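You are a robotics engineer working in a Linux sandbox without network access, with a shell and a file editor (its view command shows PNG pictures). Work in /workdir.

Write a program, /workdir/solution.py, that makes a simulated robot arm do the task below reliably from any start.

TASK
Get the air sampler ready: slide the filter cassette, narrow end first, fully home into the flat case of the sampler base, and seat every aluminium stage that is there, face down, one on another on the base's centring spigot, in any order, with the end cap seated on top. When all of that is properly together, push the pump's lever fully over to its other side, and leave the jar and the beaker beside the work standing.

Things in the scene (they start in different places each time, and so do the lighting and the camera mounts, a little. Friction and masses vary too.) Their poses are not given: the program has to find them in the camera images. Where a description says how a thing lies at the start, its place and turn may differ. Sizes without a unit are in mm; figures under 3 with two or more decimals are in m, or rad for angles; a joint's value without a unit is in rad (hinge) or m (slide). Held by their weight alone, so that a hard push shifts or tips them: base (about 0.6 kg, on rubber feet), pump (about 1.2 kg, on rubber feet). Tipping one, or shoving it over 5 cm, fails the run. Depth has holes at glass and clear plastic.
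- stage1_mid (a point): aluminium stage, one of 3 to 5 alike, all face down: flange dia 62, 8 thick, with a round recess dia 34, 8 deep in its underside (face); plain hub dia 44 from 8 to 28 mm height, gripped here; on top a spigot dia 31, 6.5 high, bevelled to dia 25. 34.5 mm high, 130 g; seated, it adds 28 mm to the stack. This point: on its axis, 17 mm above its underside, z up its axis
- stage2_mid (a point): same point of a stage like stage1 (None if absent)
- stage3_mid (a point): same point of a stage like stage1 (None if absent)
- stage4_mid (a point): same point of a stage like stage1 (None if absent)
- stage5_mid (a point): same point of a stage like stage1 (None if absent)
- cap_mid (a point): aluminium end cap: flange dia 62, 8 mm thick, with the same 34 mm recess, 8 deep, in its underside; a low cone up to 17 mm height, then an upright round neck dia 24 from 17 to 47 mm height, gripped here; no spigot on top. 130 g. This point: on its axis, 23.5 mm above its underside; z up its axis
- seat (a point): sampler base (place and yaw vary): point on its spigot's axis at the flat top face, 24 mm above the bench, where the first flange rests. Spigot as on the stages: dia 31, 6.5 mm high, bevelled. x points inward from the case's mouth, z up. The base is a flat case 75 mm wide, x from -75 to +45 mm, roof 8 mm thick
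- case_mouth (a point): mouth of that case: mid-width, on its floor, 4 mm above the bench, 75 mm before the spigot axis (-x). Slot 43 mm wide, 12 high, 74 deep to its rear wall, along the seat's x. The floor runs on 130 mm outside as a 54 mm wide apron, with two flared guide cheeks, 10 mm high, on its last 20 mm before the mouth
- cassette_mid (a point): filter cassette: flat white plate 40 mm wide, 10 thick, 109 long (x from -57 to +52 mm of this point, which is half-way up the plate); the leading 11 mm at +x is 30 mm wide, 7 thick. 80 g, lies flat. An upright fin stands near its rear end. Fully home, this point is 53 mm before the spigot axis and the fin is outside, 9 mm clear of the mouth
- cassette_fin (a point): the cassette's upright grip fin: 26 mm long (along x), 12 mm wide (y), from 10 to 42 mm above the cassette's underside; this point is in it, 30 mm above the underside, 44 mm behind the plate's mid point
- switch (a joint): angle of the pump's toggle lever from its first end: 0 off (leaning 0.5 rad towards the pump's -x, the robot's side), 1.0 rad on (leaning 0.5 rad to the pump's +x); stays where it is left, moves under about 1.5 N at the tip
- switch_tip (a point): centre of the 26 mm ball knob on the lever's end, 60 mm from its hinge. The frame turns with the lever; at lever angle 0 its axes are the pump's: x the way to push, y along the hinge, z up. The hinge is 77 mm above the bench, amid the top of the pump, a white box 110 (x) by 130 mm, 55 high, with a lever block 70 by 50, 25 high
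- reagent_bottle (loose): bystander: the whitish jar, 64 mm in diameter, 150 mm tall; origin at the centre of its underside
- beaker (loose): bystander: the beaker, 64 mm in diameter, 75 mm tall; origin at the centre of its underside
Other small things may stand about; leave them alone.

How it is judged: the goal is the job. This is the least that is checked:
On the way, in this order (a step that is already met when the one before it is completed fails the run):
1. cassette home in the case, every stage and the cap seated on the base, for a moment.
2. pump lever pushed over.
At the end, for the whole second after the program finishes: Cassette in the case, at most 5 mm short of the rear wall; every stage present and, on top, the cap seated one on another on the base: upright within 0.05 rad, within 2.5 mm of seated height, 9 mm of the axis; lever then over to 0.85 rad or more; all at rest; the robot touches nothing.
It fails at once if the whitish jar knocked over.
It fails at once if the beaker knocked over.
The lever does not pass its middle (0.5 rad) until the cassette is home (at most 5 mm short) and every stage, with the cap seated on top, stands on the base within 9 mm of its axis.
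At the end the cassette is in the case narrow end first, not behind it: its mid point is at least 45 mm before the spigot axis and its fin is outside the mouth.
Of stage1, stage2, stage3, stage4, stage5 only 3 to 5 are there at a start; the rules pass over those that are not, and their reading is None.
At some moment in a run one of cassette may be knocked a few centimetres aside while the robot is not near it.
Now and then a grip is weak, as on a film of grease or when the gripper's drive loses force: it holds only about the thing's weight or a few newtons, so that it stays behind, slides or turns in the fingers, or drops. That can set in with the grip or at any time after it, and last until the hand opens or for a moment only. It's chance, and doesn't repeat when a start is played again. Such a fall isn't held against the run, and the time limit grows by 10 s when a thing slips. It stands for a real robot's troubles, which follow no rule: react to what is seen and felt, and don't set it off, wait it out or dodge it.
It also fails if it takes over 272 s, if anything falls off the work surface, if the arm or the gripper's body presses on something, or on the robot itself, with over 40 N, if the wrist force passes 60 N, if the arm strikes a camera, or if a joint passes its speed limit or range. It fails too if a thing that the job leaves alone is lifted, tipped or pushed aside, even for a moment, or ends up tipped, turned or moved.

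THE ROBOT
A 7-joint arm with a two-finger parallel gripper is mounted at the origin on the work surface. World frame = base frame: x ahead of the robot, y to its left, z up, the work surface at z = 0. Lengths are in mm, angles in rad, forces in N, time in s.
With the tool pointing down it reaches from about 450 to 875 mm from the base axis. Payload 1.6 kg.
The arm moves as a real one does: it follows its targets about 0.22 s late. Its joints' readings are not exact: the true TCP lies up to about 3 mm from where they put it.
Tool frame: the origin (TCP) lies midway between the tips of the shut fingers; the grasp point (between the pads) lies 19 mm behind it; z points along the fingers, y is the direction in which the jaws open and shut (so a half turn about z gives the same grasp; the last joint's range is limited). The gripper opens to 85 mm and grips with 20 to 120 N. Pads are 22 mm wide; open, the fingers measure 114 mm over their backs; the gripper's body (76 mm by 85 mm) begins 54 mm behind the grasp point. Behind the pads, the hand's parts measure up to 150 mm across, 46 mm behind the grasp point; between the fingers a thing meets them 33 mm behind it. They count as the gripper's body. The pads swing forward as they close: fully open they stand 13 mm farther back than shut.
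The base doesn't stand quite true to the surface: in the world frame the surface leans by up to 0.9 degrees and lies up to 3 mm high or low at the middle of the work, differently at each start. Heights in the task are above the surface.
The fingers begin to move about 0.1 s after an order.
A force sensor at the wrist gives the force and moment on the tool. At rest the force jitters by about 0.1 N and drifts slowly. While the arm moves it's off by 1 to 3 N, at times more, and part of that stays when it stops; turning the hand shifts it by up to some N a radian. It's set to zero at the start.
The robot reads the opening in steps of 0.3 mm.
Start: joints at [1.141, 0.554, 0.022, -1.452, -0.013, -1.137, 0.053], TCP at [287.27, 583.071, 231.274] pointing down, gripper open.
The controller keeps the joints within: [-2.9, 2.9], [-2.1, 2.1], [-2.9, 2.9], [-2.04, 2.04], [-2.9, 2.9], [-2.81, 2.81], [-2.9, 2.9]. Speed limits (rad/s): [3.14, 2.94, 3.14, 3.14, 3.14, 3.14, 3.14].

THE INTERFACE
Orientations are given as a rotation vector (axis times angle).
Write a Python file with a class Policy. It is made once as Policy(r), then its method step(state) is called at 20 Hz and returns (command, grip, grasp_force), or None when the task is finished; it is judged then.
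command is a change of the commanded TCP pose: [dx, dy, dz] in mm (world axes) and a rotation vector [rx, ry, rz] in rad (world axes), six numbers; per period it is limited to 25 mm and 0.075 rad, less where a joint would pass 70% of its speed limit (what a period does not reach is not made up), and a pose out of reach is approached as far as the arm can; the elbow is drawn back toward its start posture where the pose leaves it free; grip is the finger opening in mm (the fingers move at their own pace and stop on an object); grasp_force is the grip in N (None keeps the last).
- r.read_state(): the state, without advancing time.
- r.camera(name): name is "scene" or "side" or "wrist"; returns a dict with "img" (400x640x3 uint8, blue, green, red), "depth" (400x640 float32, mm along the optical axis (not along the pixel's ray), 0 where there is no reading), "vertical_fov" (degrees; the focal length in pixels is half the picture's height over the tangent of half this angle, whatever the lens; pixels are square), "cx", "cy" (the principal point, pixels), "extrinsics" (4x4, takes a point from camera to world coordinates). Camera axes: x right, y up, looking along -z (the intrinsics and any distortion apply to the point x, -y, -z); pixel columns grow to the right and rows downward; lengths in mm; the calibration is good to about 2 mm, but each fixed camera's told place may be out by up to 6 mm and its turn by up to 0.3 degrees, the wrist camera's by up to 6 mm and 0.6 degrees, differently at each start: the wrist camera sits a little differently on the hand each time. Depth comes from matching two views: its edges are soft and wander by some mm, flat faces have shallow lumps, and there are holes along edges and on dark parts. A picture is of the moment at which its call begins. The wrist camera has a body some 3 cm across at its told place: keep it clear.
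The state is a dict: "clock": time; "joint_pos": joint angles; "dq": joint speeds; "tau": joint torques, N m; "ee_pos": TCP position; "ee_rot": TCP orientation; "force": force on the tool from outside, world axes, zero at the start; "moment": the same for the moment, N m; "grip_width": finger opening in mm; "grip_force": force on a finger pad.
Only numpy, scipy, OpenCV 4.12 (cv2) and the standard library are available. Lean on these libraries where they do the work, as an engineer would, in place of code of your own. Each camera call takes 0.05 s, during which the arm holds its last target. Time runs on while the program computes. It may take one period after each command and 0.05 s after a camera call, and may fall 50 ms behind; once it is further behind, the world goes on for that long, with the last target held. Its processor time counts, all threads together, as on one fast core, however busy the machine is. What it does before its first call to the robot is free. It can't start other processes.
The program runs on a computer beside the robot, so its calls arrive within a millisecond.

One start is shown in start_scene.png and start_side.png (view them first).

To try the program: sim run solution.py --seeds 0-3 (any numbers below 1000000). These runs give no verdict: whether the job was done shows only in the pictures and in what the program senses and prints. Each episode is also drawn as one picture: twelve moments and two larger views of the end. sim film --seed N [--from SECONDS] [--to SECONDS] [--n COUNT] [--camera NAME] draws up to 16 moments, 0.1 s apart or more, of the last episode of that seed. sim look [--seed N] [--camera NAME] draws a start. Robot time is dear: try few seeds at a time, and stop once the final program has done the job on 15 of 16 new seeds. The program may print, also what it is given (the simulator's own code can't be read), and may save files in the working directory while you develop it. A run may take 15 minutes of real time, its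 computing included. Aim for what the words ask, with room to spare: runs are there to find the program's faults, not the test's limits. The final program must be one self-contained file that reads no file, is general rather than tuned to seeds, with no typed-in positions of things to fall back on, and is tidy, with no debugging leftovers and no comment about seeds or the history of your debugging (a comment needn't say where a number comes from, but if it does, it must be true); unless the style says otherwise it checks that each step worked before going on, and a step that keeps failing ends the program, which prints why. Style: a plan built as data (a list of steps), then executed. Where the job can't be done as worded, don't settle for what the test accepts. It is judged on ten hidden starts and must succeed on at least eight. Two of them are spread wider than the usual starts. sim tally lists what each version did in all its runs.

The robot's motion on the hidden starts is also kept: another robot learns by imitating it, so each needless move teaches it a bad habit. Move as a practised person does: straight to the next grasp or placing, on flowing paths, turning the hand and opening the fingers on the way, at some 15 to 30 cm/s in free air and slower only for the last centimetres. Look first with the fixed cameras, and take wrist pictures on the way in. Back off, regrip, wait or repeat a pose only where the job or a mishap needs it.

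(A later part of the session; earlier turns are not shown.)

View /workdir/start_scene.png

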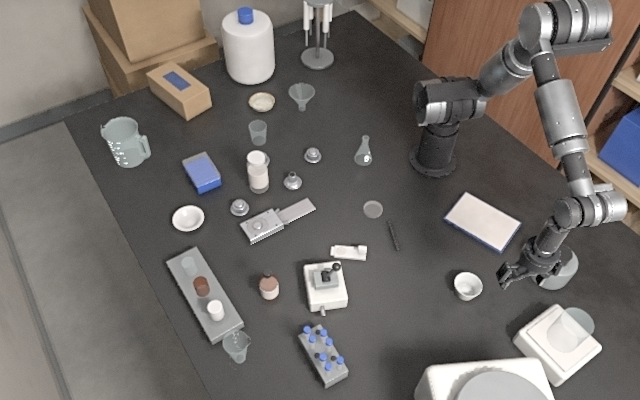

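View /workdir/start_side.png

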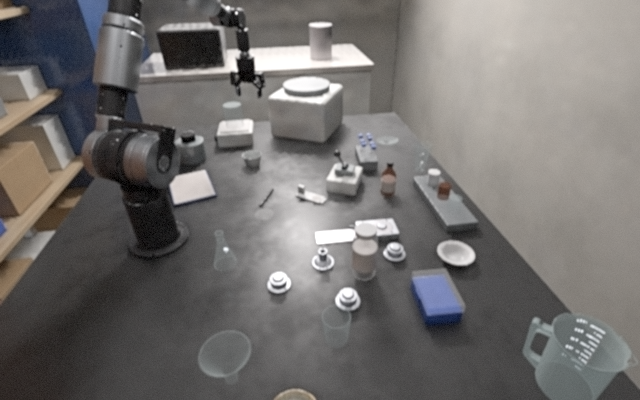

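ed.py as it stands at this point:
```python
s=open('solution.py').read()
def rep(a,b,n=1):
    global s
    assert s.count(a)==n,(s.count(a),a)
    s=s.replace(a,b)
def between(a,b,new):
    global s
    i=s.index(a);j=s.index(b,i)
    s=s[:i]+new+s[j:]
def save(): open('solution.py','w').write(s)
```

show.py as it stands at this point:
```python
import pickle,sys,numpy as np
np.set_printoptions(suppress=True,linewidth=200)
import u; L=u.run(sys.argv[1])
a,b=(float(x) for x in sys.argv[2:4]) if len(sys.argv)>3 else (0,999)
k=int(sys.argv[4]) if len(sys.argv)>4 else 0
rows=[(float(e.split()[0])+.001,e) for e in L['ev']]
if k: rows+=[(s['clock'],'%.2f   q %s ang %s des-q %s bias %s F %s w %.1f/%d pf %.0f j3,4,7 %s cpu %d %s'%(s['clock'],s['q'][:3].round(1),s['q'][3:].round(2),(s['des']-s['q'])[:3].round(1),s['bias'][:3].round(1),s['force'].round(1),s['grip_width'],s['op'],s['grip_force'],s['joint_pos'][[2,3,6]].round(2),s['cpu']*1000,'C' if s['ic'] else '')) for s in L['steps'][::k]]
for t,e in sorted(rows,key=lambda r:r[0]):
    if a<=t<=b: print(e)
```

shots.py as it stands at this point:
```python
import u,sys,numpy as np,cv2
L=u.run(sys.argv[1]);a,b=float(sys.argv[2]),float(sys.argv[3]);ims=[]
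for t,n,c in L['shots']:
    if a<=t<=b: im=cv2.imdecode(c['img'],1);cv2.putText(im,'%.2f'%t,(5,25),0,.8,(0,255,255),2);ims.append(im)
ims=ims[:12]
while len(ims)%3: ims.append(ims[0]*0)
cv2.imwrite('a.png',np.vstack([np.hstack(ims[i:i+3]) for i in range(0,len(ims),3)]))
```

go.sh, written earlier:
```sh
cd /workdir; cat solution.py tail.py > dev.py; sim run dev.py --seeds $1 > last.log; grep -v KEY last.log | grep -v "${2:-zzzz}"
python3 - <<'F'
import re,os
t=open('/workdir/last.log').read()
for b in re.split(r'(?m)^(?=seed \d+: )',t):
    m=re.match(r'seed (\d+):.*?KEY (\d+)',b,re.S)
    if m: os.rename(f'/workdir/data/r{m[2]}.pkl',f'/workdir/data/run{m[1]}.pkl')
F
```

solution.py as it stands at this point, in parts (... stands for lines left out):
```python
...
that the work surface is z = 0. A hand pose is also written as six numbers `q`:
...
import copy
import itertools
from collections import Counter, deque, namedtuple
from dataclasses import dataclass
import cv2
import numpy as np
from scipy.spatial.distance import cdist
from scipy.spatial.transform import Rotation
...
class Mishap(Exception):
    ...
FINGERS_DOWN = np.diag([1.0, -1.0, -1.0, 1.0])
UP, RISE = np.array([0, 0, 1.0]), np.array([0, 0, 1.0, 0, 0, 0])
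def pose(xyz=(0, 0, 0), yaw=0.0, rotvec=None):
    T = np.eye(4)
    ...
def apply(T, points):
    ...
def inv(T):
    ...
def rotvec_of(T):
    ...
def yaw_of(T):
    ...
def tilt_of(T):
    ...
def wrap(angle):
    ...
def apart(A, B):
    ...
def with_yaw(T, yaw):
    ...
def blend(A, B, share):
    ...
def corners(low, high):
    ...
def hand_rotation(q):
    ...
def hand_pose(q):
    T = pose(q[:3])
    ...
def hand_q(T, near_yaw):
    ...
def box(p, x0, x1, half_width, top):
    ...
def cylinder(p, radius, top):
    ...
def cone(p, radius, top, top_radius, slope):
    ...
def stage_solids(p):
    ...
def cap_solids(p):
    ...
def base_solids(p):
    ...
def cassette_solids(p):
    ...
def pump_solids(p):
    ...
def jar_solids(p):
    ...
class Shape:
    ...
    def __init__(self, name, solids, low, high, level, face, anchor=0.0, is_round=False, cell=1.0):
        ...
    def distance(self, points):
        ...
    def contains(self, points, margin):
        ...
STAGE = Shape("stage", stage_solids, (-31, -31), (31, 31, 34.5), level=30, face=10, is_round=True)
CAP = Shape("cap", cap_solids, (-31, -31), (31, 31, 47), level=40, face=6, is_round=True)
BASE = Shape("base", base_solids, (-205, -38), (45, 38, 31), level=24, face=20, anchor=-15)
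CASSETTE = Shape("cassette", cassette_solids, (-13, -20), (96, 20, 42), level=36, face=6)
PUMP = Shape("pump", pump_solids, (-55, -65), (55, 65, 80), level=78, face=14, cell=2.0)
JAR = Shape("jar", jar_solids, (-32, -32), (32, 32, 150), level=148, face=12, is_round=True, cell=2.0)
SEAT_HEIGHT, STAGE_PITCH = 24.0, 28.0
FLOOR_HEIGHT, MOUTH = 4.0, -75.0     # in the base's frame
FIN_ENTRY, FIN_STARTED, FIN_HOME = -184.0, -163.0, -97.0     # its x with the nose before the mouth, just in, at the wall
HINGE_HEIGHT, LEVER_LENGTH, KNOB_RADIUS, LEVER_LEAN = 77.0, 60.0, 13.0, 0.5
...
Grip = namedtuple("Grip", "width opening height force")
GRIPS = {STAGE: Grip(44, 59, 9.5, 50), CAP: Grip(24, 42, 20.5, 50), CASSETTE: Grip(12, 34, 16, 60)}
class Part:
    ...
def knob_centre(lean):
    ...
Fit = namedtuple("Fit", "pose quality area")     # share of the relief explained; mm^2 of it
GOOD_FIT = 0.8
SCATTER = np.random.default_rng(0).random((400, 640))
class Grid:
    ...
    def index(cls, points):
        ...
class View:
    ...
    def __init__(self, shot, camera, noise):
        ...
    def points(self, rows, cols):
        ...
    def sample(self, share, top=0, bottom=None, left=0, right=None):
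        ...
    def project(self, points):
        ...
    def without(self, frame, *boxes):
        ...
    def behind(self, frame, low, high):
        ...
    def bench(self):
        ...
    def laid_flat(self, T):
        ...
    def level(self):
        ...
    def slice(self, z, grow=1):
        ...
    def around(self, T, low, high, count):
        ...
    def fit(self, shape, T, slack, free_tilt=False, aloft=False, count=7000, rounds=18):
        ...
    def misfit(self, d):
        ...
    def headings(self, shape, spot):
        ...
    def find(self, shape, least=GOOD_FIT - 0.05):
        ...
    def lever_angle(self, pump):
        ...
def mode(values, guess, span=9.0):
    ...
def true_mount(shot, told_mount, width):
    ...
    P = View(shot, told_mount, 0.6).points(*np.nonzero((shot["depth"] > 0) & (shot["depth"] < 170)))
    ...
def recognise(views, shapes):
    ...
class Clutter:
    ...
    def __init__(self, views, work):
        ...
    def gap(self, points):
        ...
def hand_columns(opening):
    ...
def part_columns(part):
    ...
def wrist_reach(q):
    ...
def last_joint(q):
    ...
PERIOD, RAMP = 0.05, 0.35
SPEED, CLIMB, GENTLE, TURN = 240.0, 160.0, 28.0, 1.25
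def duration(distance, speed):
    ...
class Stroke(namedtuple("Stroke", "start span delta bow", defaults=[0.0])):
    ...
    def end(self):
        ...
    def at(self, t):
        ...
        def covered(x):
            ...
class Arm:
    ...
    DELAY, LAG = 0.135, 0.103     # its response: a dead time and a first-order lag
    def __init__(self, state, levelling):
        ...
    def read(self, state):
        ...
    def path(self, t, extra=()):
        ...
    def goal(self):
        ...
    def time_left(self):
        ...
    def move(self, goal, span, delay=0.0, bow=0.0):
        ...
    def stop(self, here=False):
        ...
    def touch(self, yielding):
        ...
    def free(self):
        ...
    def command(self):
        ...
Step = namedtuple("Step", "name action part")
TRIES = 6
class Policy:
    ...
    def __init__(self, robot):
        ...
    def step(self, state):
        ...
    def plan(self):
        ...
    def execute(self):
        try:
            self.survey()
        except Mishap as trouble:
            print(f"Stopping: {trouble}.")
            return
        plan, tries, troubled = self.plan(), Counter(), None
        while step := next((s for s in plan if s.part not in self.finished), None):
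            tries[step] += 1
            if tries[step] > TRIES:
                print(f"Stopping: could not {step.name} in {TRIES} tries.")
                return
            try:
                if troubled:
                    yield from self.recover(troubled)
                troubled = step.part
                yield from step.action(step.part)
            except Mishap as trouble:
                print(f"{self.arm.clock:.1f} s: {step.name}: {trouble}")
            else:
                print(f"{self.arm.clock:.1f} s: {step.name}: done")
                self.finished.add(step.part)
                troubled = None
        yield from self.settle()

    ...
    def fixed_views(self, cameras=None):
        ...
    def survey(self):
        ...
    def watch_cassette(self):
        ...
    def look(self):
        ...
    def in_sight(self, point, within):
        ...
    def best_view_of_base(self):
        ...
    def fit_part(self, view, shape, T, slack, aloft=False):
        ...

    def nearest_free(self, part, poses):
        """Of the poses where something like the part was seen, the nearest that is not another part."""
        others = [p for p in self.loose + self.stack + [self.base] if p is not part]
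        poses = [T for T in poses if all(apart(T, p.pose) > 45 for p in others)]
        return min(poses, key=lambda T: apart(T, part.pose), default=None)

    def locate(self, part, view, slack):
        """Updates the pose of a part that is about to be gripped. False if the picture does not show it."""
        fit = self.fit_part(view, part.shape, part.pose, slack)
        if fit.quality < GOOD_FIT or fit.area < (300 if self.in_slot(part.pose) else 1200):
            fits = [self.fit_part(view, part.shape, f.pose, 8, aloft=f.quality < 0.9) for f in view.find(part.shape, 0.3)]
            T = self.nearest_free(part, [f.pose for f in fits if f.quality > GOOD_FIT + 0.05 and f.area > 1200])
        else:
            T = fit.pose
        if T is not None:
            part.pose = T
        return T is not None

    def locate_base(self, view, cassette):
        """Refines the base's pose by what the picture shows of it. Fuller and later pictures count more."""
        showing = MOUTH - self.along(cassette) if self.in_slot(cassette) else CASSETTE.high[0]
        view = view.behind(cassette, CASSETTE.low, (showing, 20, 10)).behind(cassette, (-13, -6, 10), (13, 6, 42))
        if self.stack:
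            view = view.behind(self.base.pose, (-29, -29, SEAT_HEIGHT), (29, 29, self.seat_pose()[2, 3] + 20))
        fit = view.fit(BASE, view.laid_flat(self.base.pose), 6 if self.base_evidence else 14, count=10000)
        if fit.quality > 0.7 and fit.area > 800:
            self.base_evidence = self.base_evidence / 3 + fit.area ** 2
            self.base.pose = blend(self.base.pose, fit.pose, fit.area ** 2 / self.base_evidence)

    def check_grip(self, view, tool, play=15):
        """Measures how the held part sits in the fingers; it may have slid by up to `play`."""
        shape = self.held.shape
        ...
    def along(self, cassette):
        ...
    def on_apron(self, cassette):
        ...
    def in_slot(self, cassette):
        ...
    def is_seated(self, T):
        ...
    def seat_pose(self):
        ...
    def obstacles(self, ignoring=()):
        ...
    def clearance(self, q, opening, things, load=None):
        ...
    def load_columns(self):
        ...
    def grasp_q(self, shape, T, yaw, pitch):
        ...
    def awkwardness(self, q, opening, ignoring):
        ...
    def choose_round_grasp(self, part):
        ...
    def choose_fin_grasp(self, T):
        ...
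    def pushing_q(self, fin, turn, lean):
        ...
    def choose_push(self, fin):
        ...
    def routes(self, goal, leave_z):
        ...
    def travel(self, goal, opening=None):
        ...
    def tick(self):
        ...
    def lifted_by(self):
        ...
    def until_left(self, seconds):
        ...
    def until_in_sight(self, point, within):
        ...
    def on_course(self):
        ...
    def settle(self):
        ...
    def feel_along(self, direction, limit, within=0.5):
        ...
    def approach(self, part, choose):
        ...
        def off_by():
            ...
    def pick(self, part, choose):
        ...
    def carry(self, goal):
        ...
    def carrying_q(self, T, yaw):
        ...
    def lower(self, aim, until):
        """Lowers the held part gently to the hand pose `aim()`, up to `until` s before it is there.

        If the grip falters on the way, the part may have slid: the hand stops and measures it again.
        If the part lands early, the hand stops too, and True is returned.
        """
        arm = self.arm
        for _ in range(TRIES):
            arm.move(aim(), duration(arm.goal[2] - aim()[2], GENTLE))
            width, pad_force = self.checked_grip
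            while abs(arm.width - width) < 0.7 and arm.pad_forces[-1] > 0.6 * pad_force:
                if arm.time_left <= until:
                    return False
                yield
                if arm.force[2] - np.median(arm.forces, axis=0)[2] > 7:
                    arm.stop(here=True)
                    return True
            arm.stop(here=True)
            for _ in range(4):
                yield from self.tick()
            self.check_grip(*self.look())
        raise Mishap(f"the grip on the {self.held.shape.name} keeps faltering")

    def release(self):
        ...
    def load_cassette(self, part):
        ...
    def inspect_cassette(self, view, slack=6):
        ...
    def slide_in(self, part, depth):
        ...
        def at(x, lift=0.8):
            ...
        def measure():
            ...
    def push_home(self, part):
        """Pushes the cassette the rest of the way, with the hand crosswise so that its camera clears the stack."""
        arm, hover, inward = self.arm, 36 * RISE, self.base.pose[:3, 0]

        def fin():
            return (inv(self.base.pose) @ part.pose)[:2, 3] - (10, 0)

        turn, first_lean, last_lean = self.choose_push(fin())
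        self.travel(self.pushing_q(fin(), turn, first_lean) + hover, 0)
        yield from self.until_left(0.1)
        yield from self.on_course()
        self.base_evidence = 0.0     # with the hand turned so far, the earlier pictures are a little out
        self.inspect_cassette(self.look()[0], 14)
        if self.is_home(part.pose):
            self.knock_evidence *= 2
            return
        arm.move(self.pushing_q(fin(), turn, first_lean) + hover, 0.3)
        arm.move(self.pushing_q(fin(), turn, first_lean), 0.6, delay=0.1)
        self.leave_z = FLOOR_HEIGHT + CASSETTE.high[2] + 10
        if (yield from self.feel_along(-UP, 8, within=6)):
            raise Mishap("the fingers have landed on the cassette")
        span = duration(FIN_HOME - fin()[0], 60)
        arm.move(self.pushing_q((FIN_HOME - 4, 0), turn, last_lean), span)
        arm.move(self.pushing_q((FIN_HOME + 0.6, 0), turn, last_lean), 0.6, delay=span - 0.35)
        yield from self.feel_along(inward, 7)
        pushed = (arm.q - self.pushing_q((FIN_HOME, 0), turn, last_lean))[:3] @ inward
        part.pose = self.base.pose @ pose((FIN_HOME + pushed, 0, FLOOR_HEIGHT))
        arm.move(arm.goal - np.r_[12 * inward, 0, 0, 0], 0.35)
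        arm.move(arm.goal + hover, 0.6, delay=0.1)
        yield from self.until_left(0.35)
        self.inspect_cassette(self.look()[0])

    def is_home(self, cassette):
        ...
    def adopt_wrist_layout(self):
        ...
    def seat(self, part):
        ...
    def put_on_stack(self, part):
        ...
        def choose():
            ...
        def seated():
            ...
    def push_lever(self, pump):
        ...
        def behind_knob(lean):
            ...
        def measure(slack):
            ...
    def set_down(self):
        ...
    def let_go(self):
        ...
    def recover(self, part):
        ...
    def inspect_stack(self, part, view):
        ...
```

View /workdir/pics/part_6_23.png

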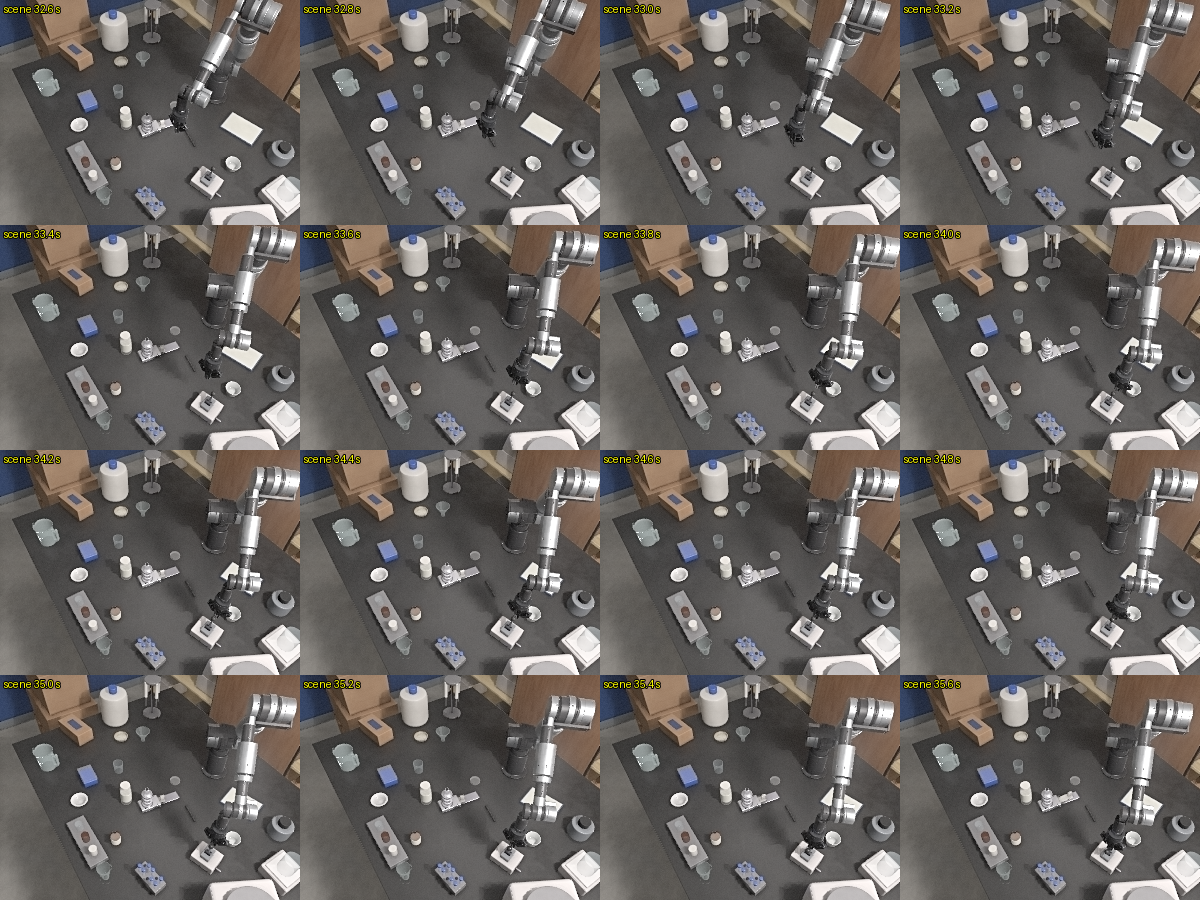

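```bash
cd /workdir; cat > ed3.py <<'F'
from ed import *
rep('''        arm.move(self.pushing_q((FIN_HOME + 0.6, 0), turn, last_lean), 0.6, delay=span - 0.35)
        yield from self.feel_along(inward, 7)
''','''        arm.move(self.pushing_q((FIN_HOME + 0.3, 0), turn, last_lean), 0.6, delay=span - 0.35)
        yield from self.until_left(0.3)
        arm.touch(np.zeros((1, 3)))
        yield from self.feel_along(inward, 5)
        arm.free()
''')
save()
F
python3 ed3.py
cat > inj.py <<'F'

_Q=Policy
class Policy(_Q):
    fired=set(); left=0
    def step(s,st):
        c=_Q.step(s,st)
        if c is None: return c
        if s.held and not s.left:
            h=s.held.shape; n=len(s.stack); k=None
            d=apart(s.arm.tool,s.base.pose)
            if h is CASSETTE and s.lifted_by()>50: k='cassette'
            if h is STAGE and n==0 and s.lifted_by()>70: k='stage air'
            if h is STAGE and n==1 and d<5: k='stage hover'
            if h is CAP and s.lifted_by()>110: k='cap air'
            if k and k not in s.fired:
                s.fired.add(k); s.left=4; s.w=st['grip_width']; print('%.1f INJECT'%st['clock'],k,s.arm.q[:3].round())
        if s.left:
            s.left-=1
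            return c[0],s.w+10,c[2]
        return c
F
sed 's/solution.py tail.py/solution.py tail.py inj.py/' go.sh > goi.sh; bash goi.sh 4-5
```

```text
seed 4: ran (34.64 s, 1.79 s of it while the program computed)
  peaks (forces smoothed over 0.04 s; joint_speed as a share of its limit): {'wrist_N': 25.47, 'joint_speed': 0.45}
  printed:
    5.4 INJECT cassette [549. 143.  43.]
    5.8 s: slide the cassette home: the cassette has slipped out of the grip
    17.7 s: slide the cassette home: done
    21.4 INJECT stage air [ 705. -248.   77.]
    21.8 s: seat stage 1 of 3: the stage has slipped out of the grip
    23.3 s: seat stage 1 of 3: the stage is not where it was
    26.1 s: seat stage 1 of 3: the stage is not where it was
    28.9 s: seat stage 1 of 3: the stage is not where it was
    31.7 s: seat stage 1 of 3: the stage is not where it was
    33.0 s: seat stage 1 of 3: the stage is not to be found lying the right way up
    Stopping: could not seat stage 1 of 3 in 6 tries.
seed 5: ran (61.58 s, 0.72 s of it while the program computed)
  peaks (forces smoothed over 0.04 s; joint_speed as a share of its limit): {'wrist_N': 22.4, 'joint_speed': 0.34}
  printed:
    4.1 INJECT cassette [369. 262.  43.]
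    4.5 s: slide the cassette home: the cassette has slipped out of the grip
    11.8 s: slide the cassette home: done
    15.1 INJECT stage air [ 524. -106.   67.]
    15.5 s: seat stage 1 of 4: the stage has slipped out of the grip
    21.2 s: seat stage 1 of 4: done
    26.5 INJECT stage hover [715.  -9.  81.]
    27.7 s: seat stage 2 of 4: done
    34.2 s: seat stage 3 of 4: done
    41.7 s: seat stage 4 of 4: done
    46.1 INJECT cap air [ 492. -316.  110.]
    46.5 s: seat the cap: the cap has slipped out of the grip
    49.8 s: seat the cap: the grip on the cap has gone slack
    54.9 s: seat the cap: done
    59.7 s: push the lever over: done
    stack [[0.3, 0.4, 136.0]] lever 1.0000000000000009 cassette [-97.5  -0.1   4.2]
seed 4 drawn, picture: /workdir/pics/film_59_4.png
seed 5 drawn, picture: /workdir/pics/film_59_5.png
2 run
```

```bash
cd /workdir; python3 show.py 4 5 35 | cut -c1-150; python3 shots.py 4 20.5 33
```

View /workdir/a.png

```text
9.49 fit cassette sl14  q0.95 a5482 at [560.3 185.2   2.1] yaw -3.067 tilt [-0.001  0.004] d [-3.6 -0.7  0.1]
9.64 fit cassette sl14  q0.95 a5447 at [560.3 185.4   2.1] yaw -3.064 tilt [-0.001  0.003] d [ 0.   0.2 -0. ]
11.24 fit cassette sl4 A q0.97 a5098 at [558.2 185.2  12.9] yaw -3.064 tilt [0.009 0.004] d [ 0.   0.3 -0. ]
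13.44 fit cassette sl4 A q0.97 a5066 at [521.6  75.5  25.9] yaw 0.678 tilt [-0.003 -0.007] d [-0.   0.1  0. ]
13.44 fit base sl14  q0.95 a14497 at [693.7   4.3   2.8] yaw -0.169 tilt [0.002 0.004] d [4.3 0.3 2.8]
13.94 fit cassette sl4 A q0.97 a5057 at [512.5  48.1  26.7] yaw 0.079 tilt [-0.     0.001] d [-0.1  0.2 -0. ]
13.94 fit base sl6  q0.95 a5016 at [692.6   6.    2.7] yaw -0.152 tilt [0.003 0.003] d [-1.1  1.7 -0.2]
16.19 fit cassette sl4 A q0.97 a3284 at [557.4  27.1   7.6] yaw -0.149 tilt [0.003 0.004] d [-0.1 -0.3  0.1]
16.19 fit base sl6  q0.94 a5075 at [693.4   5.4   2.7] yaw -0.164 tilt [0.003 0.002] d [-0.   0.6 -0.1]
17.69 fit base sl6  q0.96 a8463 at [693.5   4.7   2.9] yaw -0.171 tilt [0.004 0.002] d [ 0.1 -0.4  0.1]
17.69 fit cassette sl6 A q0.95 a1540 at [597.4  21.3   7.4] yaw -0.174 tilt [0.004 0.003] d [-0.2  0.4 -0.5]
19.04 fit stage sl14  q0.95 a4452 at [ 658.8 -270.4    3. ] yaw 0.000 tilt [0.003 0.002] d [-1.4 -1.2  3. ]
19.39 fit stage sl5  q0.95 a3182 at [ 659.1 -270.1    3.2] yaw 0.000 tilt [0.003 0.002] d [0.3 0.3 0.1]
21.02 fit stage sl4 A q0.97 a2836 at [ 657.5 -268.7   12.2] yaw 0.416 tilt [ 0.011 -0.001] d [ 0.7 -0.5  0.3]
22.27 fit stage sl14  q0.86 a2431 at [ 781.7 -216.6    3. ] yaw 0.418 tilt [0.004 0.002] d [  8.  -40.4   0.2]
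22.87 fit stage sl14  q0.65 a2302 at [ 781.5 -215.8    3.1] yaw 0.418 tilt [0.004 0.002] d [-0.1  0.9  0.1]
23.27 fit stage sl14  q0.67 a2577 at [ 781.6 -215.7    3.2] yaw 0.418 tilt [0.003 0.002] d [-0.1  0.9  0.2]
23.57 fit stage sl14  q0.66 a2555 at [ 781.7 -215.7    3.2] yaw 0.418 tilt [0.004 0.001] d [0.  0.9 0.2]
24.57 fit stage sl14  q0.69 a2599 at [ 781.6 -215.7    3. ] yaw 0.418 tilt [0.004 0.001] d [-0.1  0.9 -0. ]
24.57 fit stage sl14  q0.68 a2572 at [ 782.  -215.5    3. ] yaw 0.000 tilt [0.003 0.001] d [-12.8  -7.5   2.5]
25.78 fit stage sl14  q0.34 a1629 at [ 791.6 -216.9    3.2] yaw 0.000 tilt [0.003 0.001] d [-3.2 -8.9  2.7]
25.78 fit stage sl8 A q0.72 a1291 at [899.2 -85.5   5.5] yaw 0.001 tilt [ 0.002 -0.04 ] d [-7.7  1.3  2.7]
26.08 fit stage sl14  q0.26 a1448 at [ 799.1 -216.6    3.2] yaw 0.000 tilt [0.003 0.001] d [ 4.3 -8.5  2.7]
26.38 fit stage sl14  q0.25 a1441 at [ 801.2 -217.2    3.2] yaw 0.000 tilt [0.003 0.001] d [ 6.3 -9.2  2.7]
27.38 fit stage sl14  q0.69 a2457 at [ 780.3 -215.6    3. ] yaw 0.000 tilt [0.003 0.001] d [-14.5  -7.6   2.5]
27.38 fit stage sl14  q0.67 a2481 at [ 781.8 -216.     3. ] yaw 0.000 tilt [0.003 0.001] d [-11.2  -8.7   2.8]
28.62 fit stage sl14  q0.60 a2401 at [ 784.2 -215.3    3.2] yaw 0.000 tilt [0.003 0.001] d [-8.9 -8.   2.9]
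28.62 fit stage sl8 A q0.71 a1204 at [896.  -85.8   5.4] yaw 0.001 tilt [-0.005 -0.034] d [-10.4   0.8   2.7]
28.92 fit stage sl14  q0.27 a1467 at [ 796.9 -216.5    3.2] yaw 0.000 tilt [0.003 0.001] d [ 3.9 -9.2  2.9]
29.22 fit stage sl14  q0.26 a1466 at [ 798.1 -216.4    3.2] yaw 0.000 tilt [0.003 0.001] d [ 5.1 -9.1  2.9]
30.22 fit stage sl14  q0.67 a2509 at [ 781.9 -215.5    3.1] yaw 0.000 tilt [0.004 0.001] d [-11.1  -8.2   2.8]
30.22 fit stage sl14  q0.68 a2509 at [ 781.8 -215.8    3. ] yaw 0.000 tilt [0.003 0.001] d [-12.   -7.8   2.6]
31.37 fit stage sl14  q0.35 a1658 at [ 790.8 -216.     3.2] yaw 0.000 tilt [0.003 0.001] d [-3.1 -8.   2.8]
31.37 fit stage sl8 A q0.71 a1186 at [896.9 -85.5   5.7] yaw 0.000 tilt [-0.001 -0.051] d [-8.6  0.7  2.9]
31.67 fit stage sl14  q0.26 a1461 at [ 798.  -216.8    3.2] yaw 0.000 tilt [0.003 0.001] d [ 4.2 -8.9  2.8]
31.97 fit stage sl14  q0.26 a1459 at [ 798.4 -216.6    3.2] yaw 0.000 tilt [0.003 0.001] d [ 4.6 -8.7  2.8]
32.97 fit stage sl14  q0.67 a2494 at [ 781.8 -215.9    3. ] yaw 0.000 tilt [0.003 0.001] d [-12.   -7.9   2.6]
```

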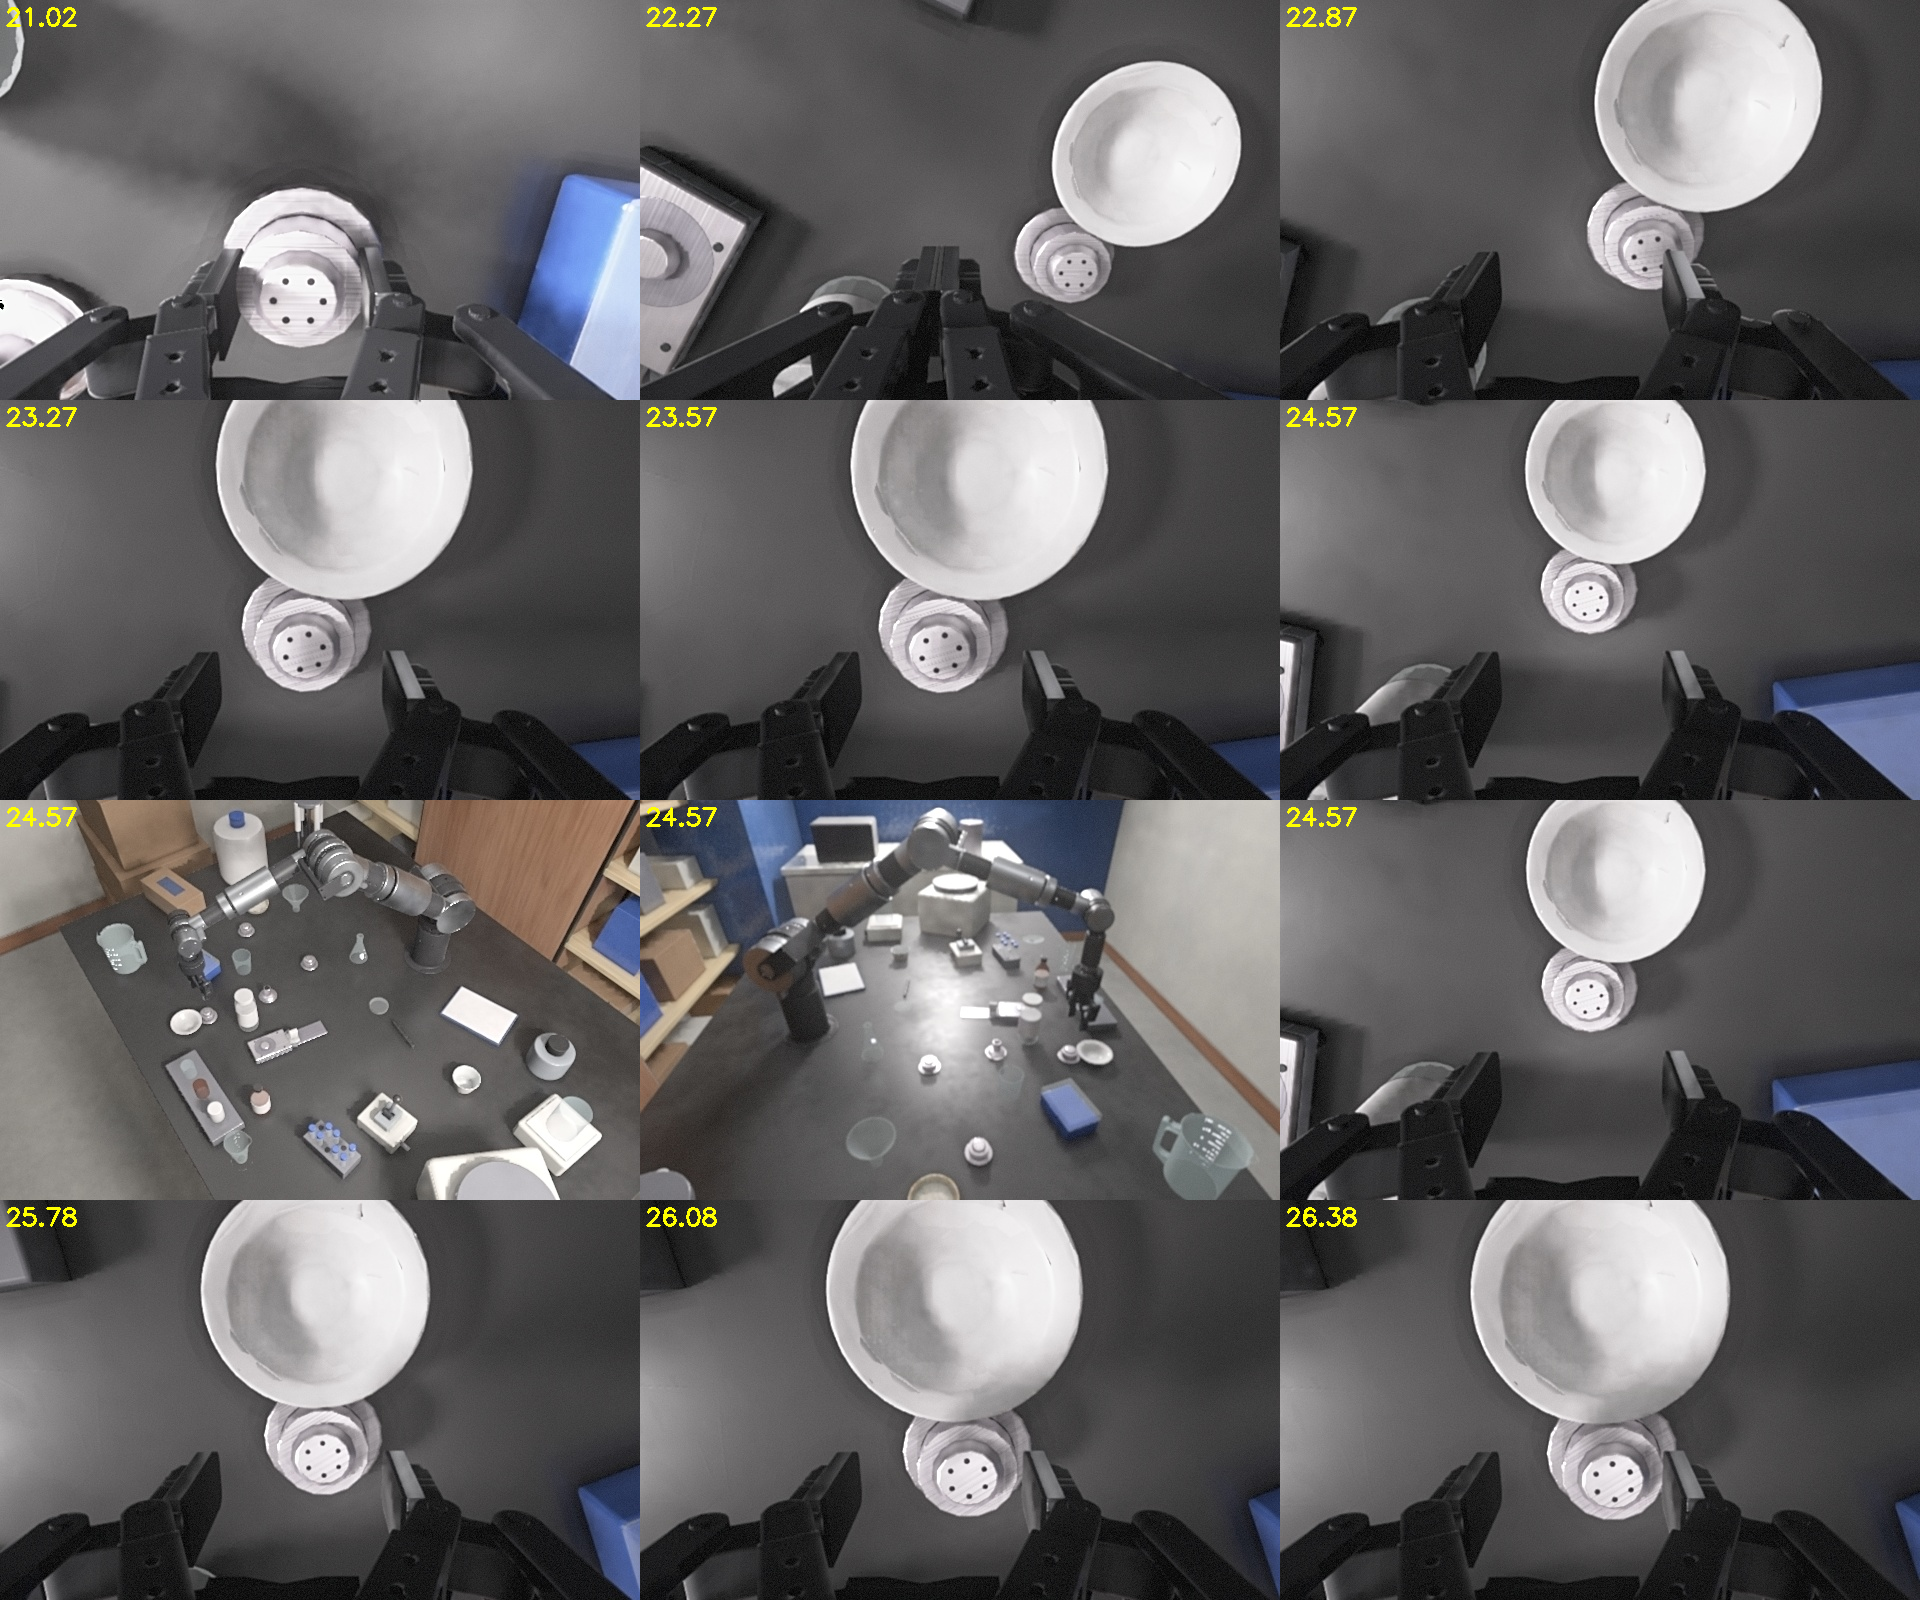

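```bash
cd /workdir; cat > ed4.py <<'F'
from ed import *
between('    def locate(self','    def locate_base(','''    def locate(self, part, view, slack):
        """Updates the pose of a part that is about to be gripped. False if the picture does not show it."""
        def convincing(fit):     # a neighbour close by lowers the quality, but not the area
            return fit.quality > GOOD_FIT and fit.area > (300 if self.in_slot(fit.pose) else 1200) \\
                or fit.quality > 0.62 and fit.area > (2000 if part.shape.is_round else 3500)

        fits = [self.fit_part(view, part.shape, part.pose, slack)]
        if not convincing(fits[0]):
            found = view.find(part.shape, 0.3)
            fits = [self.fit_part(view, part.shape, f.pose, 8, aloft=f.quality < 0.9) for f in found]
            fits += [self.fit_part(view, part.shape, pose((*nudge, 0)) @ part.pose, 6)
                     for nudge in corners((-11, -11), (11, 11))]
            fits = [f for f in fits if convincing(f) and not any(g.area > f.area and apart(f.pose, g.pose) < 20 for g in fits)]
            T = self.nearest_free(part, [f.pose for f in fits])
        else:
            T = fits[0].pose
        if T is not None:
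            part.pose = T
        return T is not None

''')
rep('''        try:
            self.survey()
        except Mishap as trouble:
            print(f"Stopping: {trouble}.")
            return
''','''        for _ in range(TRIES):
            try:
                self.survey()
                break
            except Mishap as trouble:
                print(f"Looking for the work: {trouble}")
        else:
            print("Stopping: the work is not all to be found.")
            return
''')
save()
F
python3 ed4.py; bash goi.sh 4,6
```

```text
seed 4: ran (71.33 s, 0.78 s of it while the program computed)
  peaks (forces smoothed over 0.04 s; joint_speed as a share of its limit): {'wrist_N': 26.94, 'joint_speed': 0.46}
  printed:
    5.3 INJECT cassette [549. 143.  43.]
    5.8 s: slide the cassette home: the cassette has slipped out of the grip
    11.1 s: slide the cassette home: the grip on the cassette has gone slack
    19.7 s: slide the cassette home: done
    22.8 s: seat stage 1 of 3: the grip on the stage has gone slack
    25.8 INJECT stage air [ 705. -248.   77.]
    26.1 s: seat stage 1 of 3: the stage has slipped out of the grip
    28.9 s: seat stage 1 of 3: the stage has slipped in the fingers
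    36.8 s: seat stage 1 of 3: done
    42.4 INJECT stage hover [689.   5.  82.]
    43.4 s: seat stage 2 of 3: done
    51.3 s: seat stage 3 of 3: done
    54.1 s: seat the cap: the grip on the cap has gone slack
    57.1 INJECT cap air [ 589. -100.  111.]
    57.4 s: seat the cap: the cap has slipped in the fingers
    64.1 s: seat the cap: done
    69.5 s: push the lever over: done
    stack [[0.2, -0.0, 108.4]] lever 0.990000000000001 cassette [-97.4  -0.2   4.2]
seed 6: ran (58.33 s, 0.38 s of it while the program computed)
  peaks (forces smoothed over 0.04 s; joint_speed as a share of its limit): {'wrist_N': 21.28, 'joint_speed': 0.39}
  printed:
    3.8 INJECT cassette [399. 277.  64.]
    4.2 s: slide the cassette home: the cassette has slipped out of the grip
    11.4 s: slide the cassette home: done
    14.9 INJECT stage air [ 557. -166.   52.]
    15.3 s: seat stage 1 of 5: the stage has slipped in the fingers
    19.4 s: seat stage 1 of 5: done
    23.3 INJECT stage hover [560. -71.  81.]
    24.4 s: seat stage 2 of 5: done
    29.2 s: seat stage 3 of 5: done
    34.9 s: seat stage 4 of 5: done
    41.7 s: seat stage 5 of 5: done
    45.5 INJECT cap air [ 410. -280.  108.]
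    45.9 s: seat the cap: the cap has slipped out of the grip
    51.7 s: seat the cap: done
    56.7 s: push the lever over: done
    stack [[-0.0, 1.3, 164.2]] lever 1.0000000000000009 cassette [-97.3   0.5   4. ]
seed 4 drawn, picture: /workdir/pics/film_61_4.png
seed 6 drawn, picture: /workdir/pics/film_61_6.png
2 run
```

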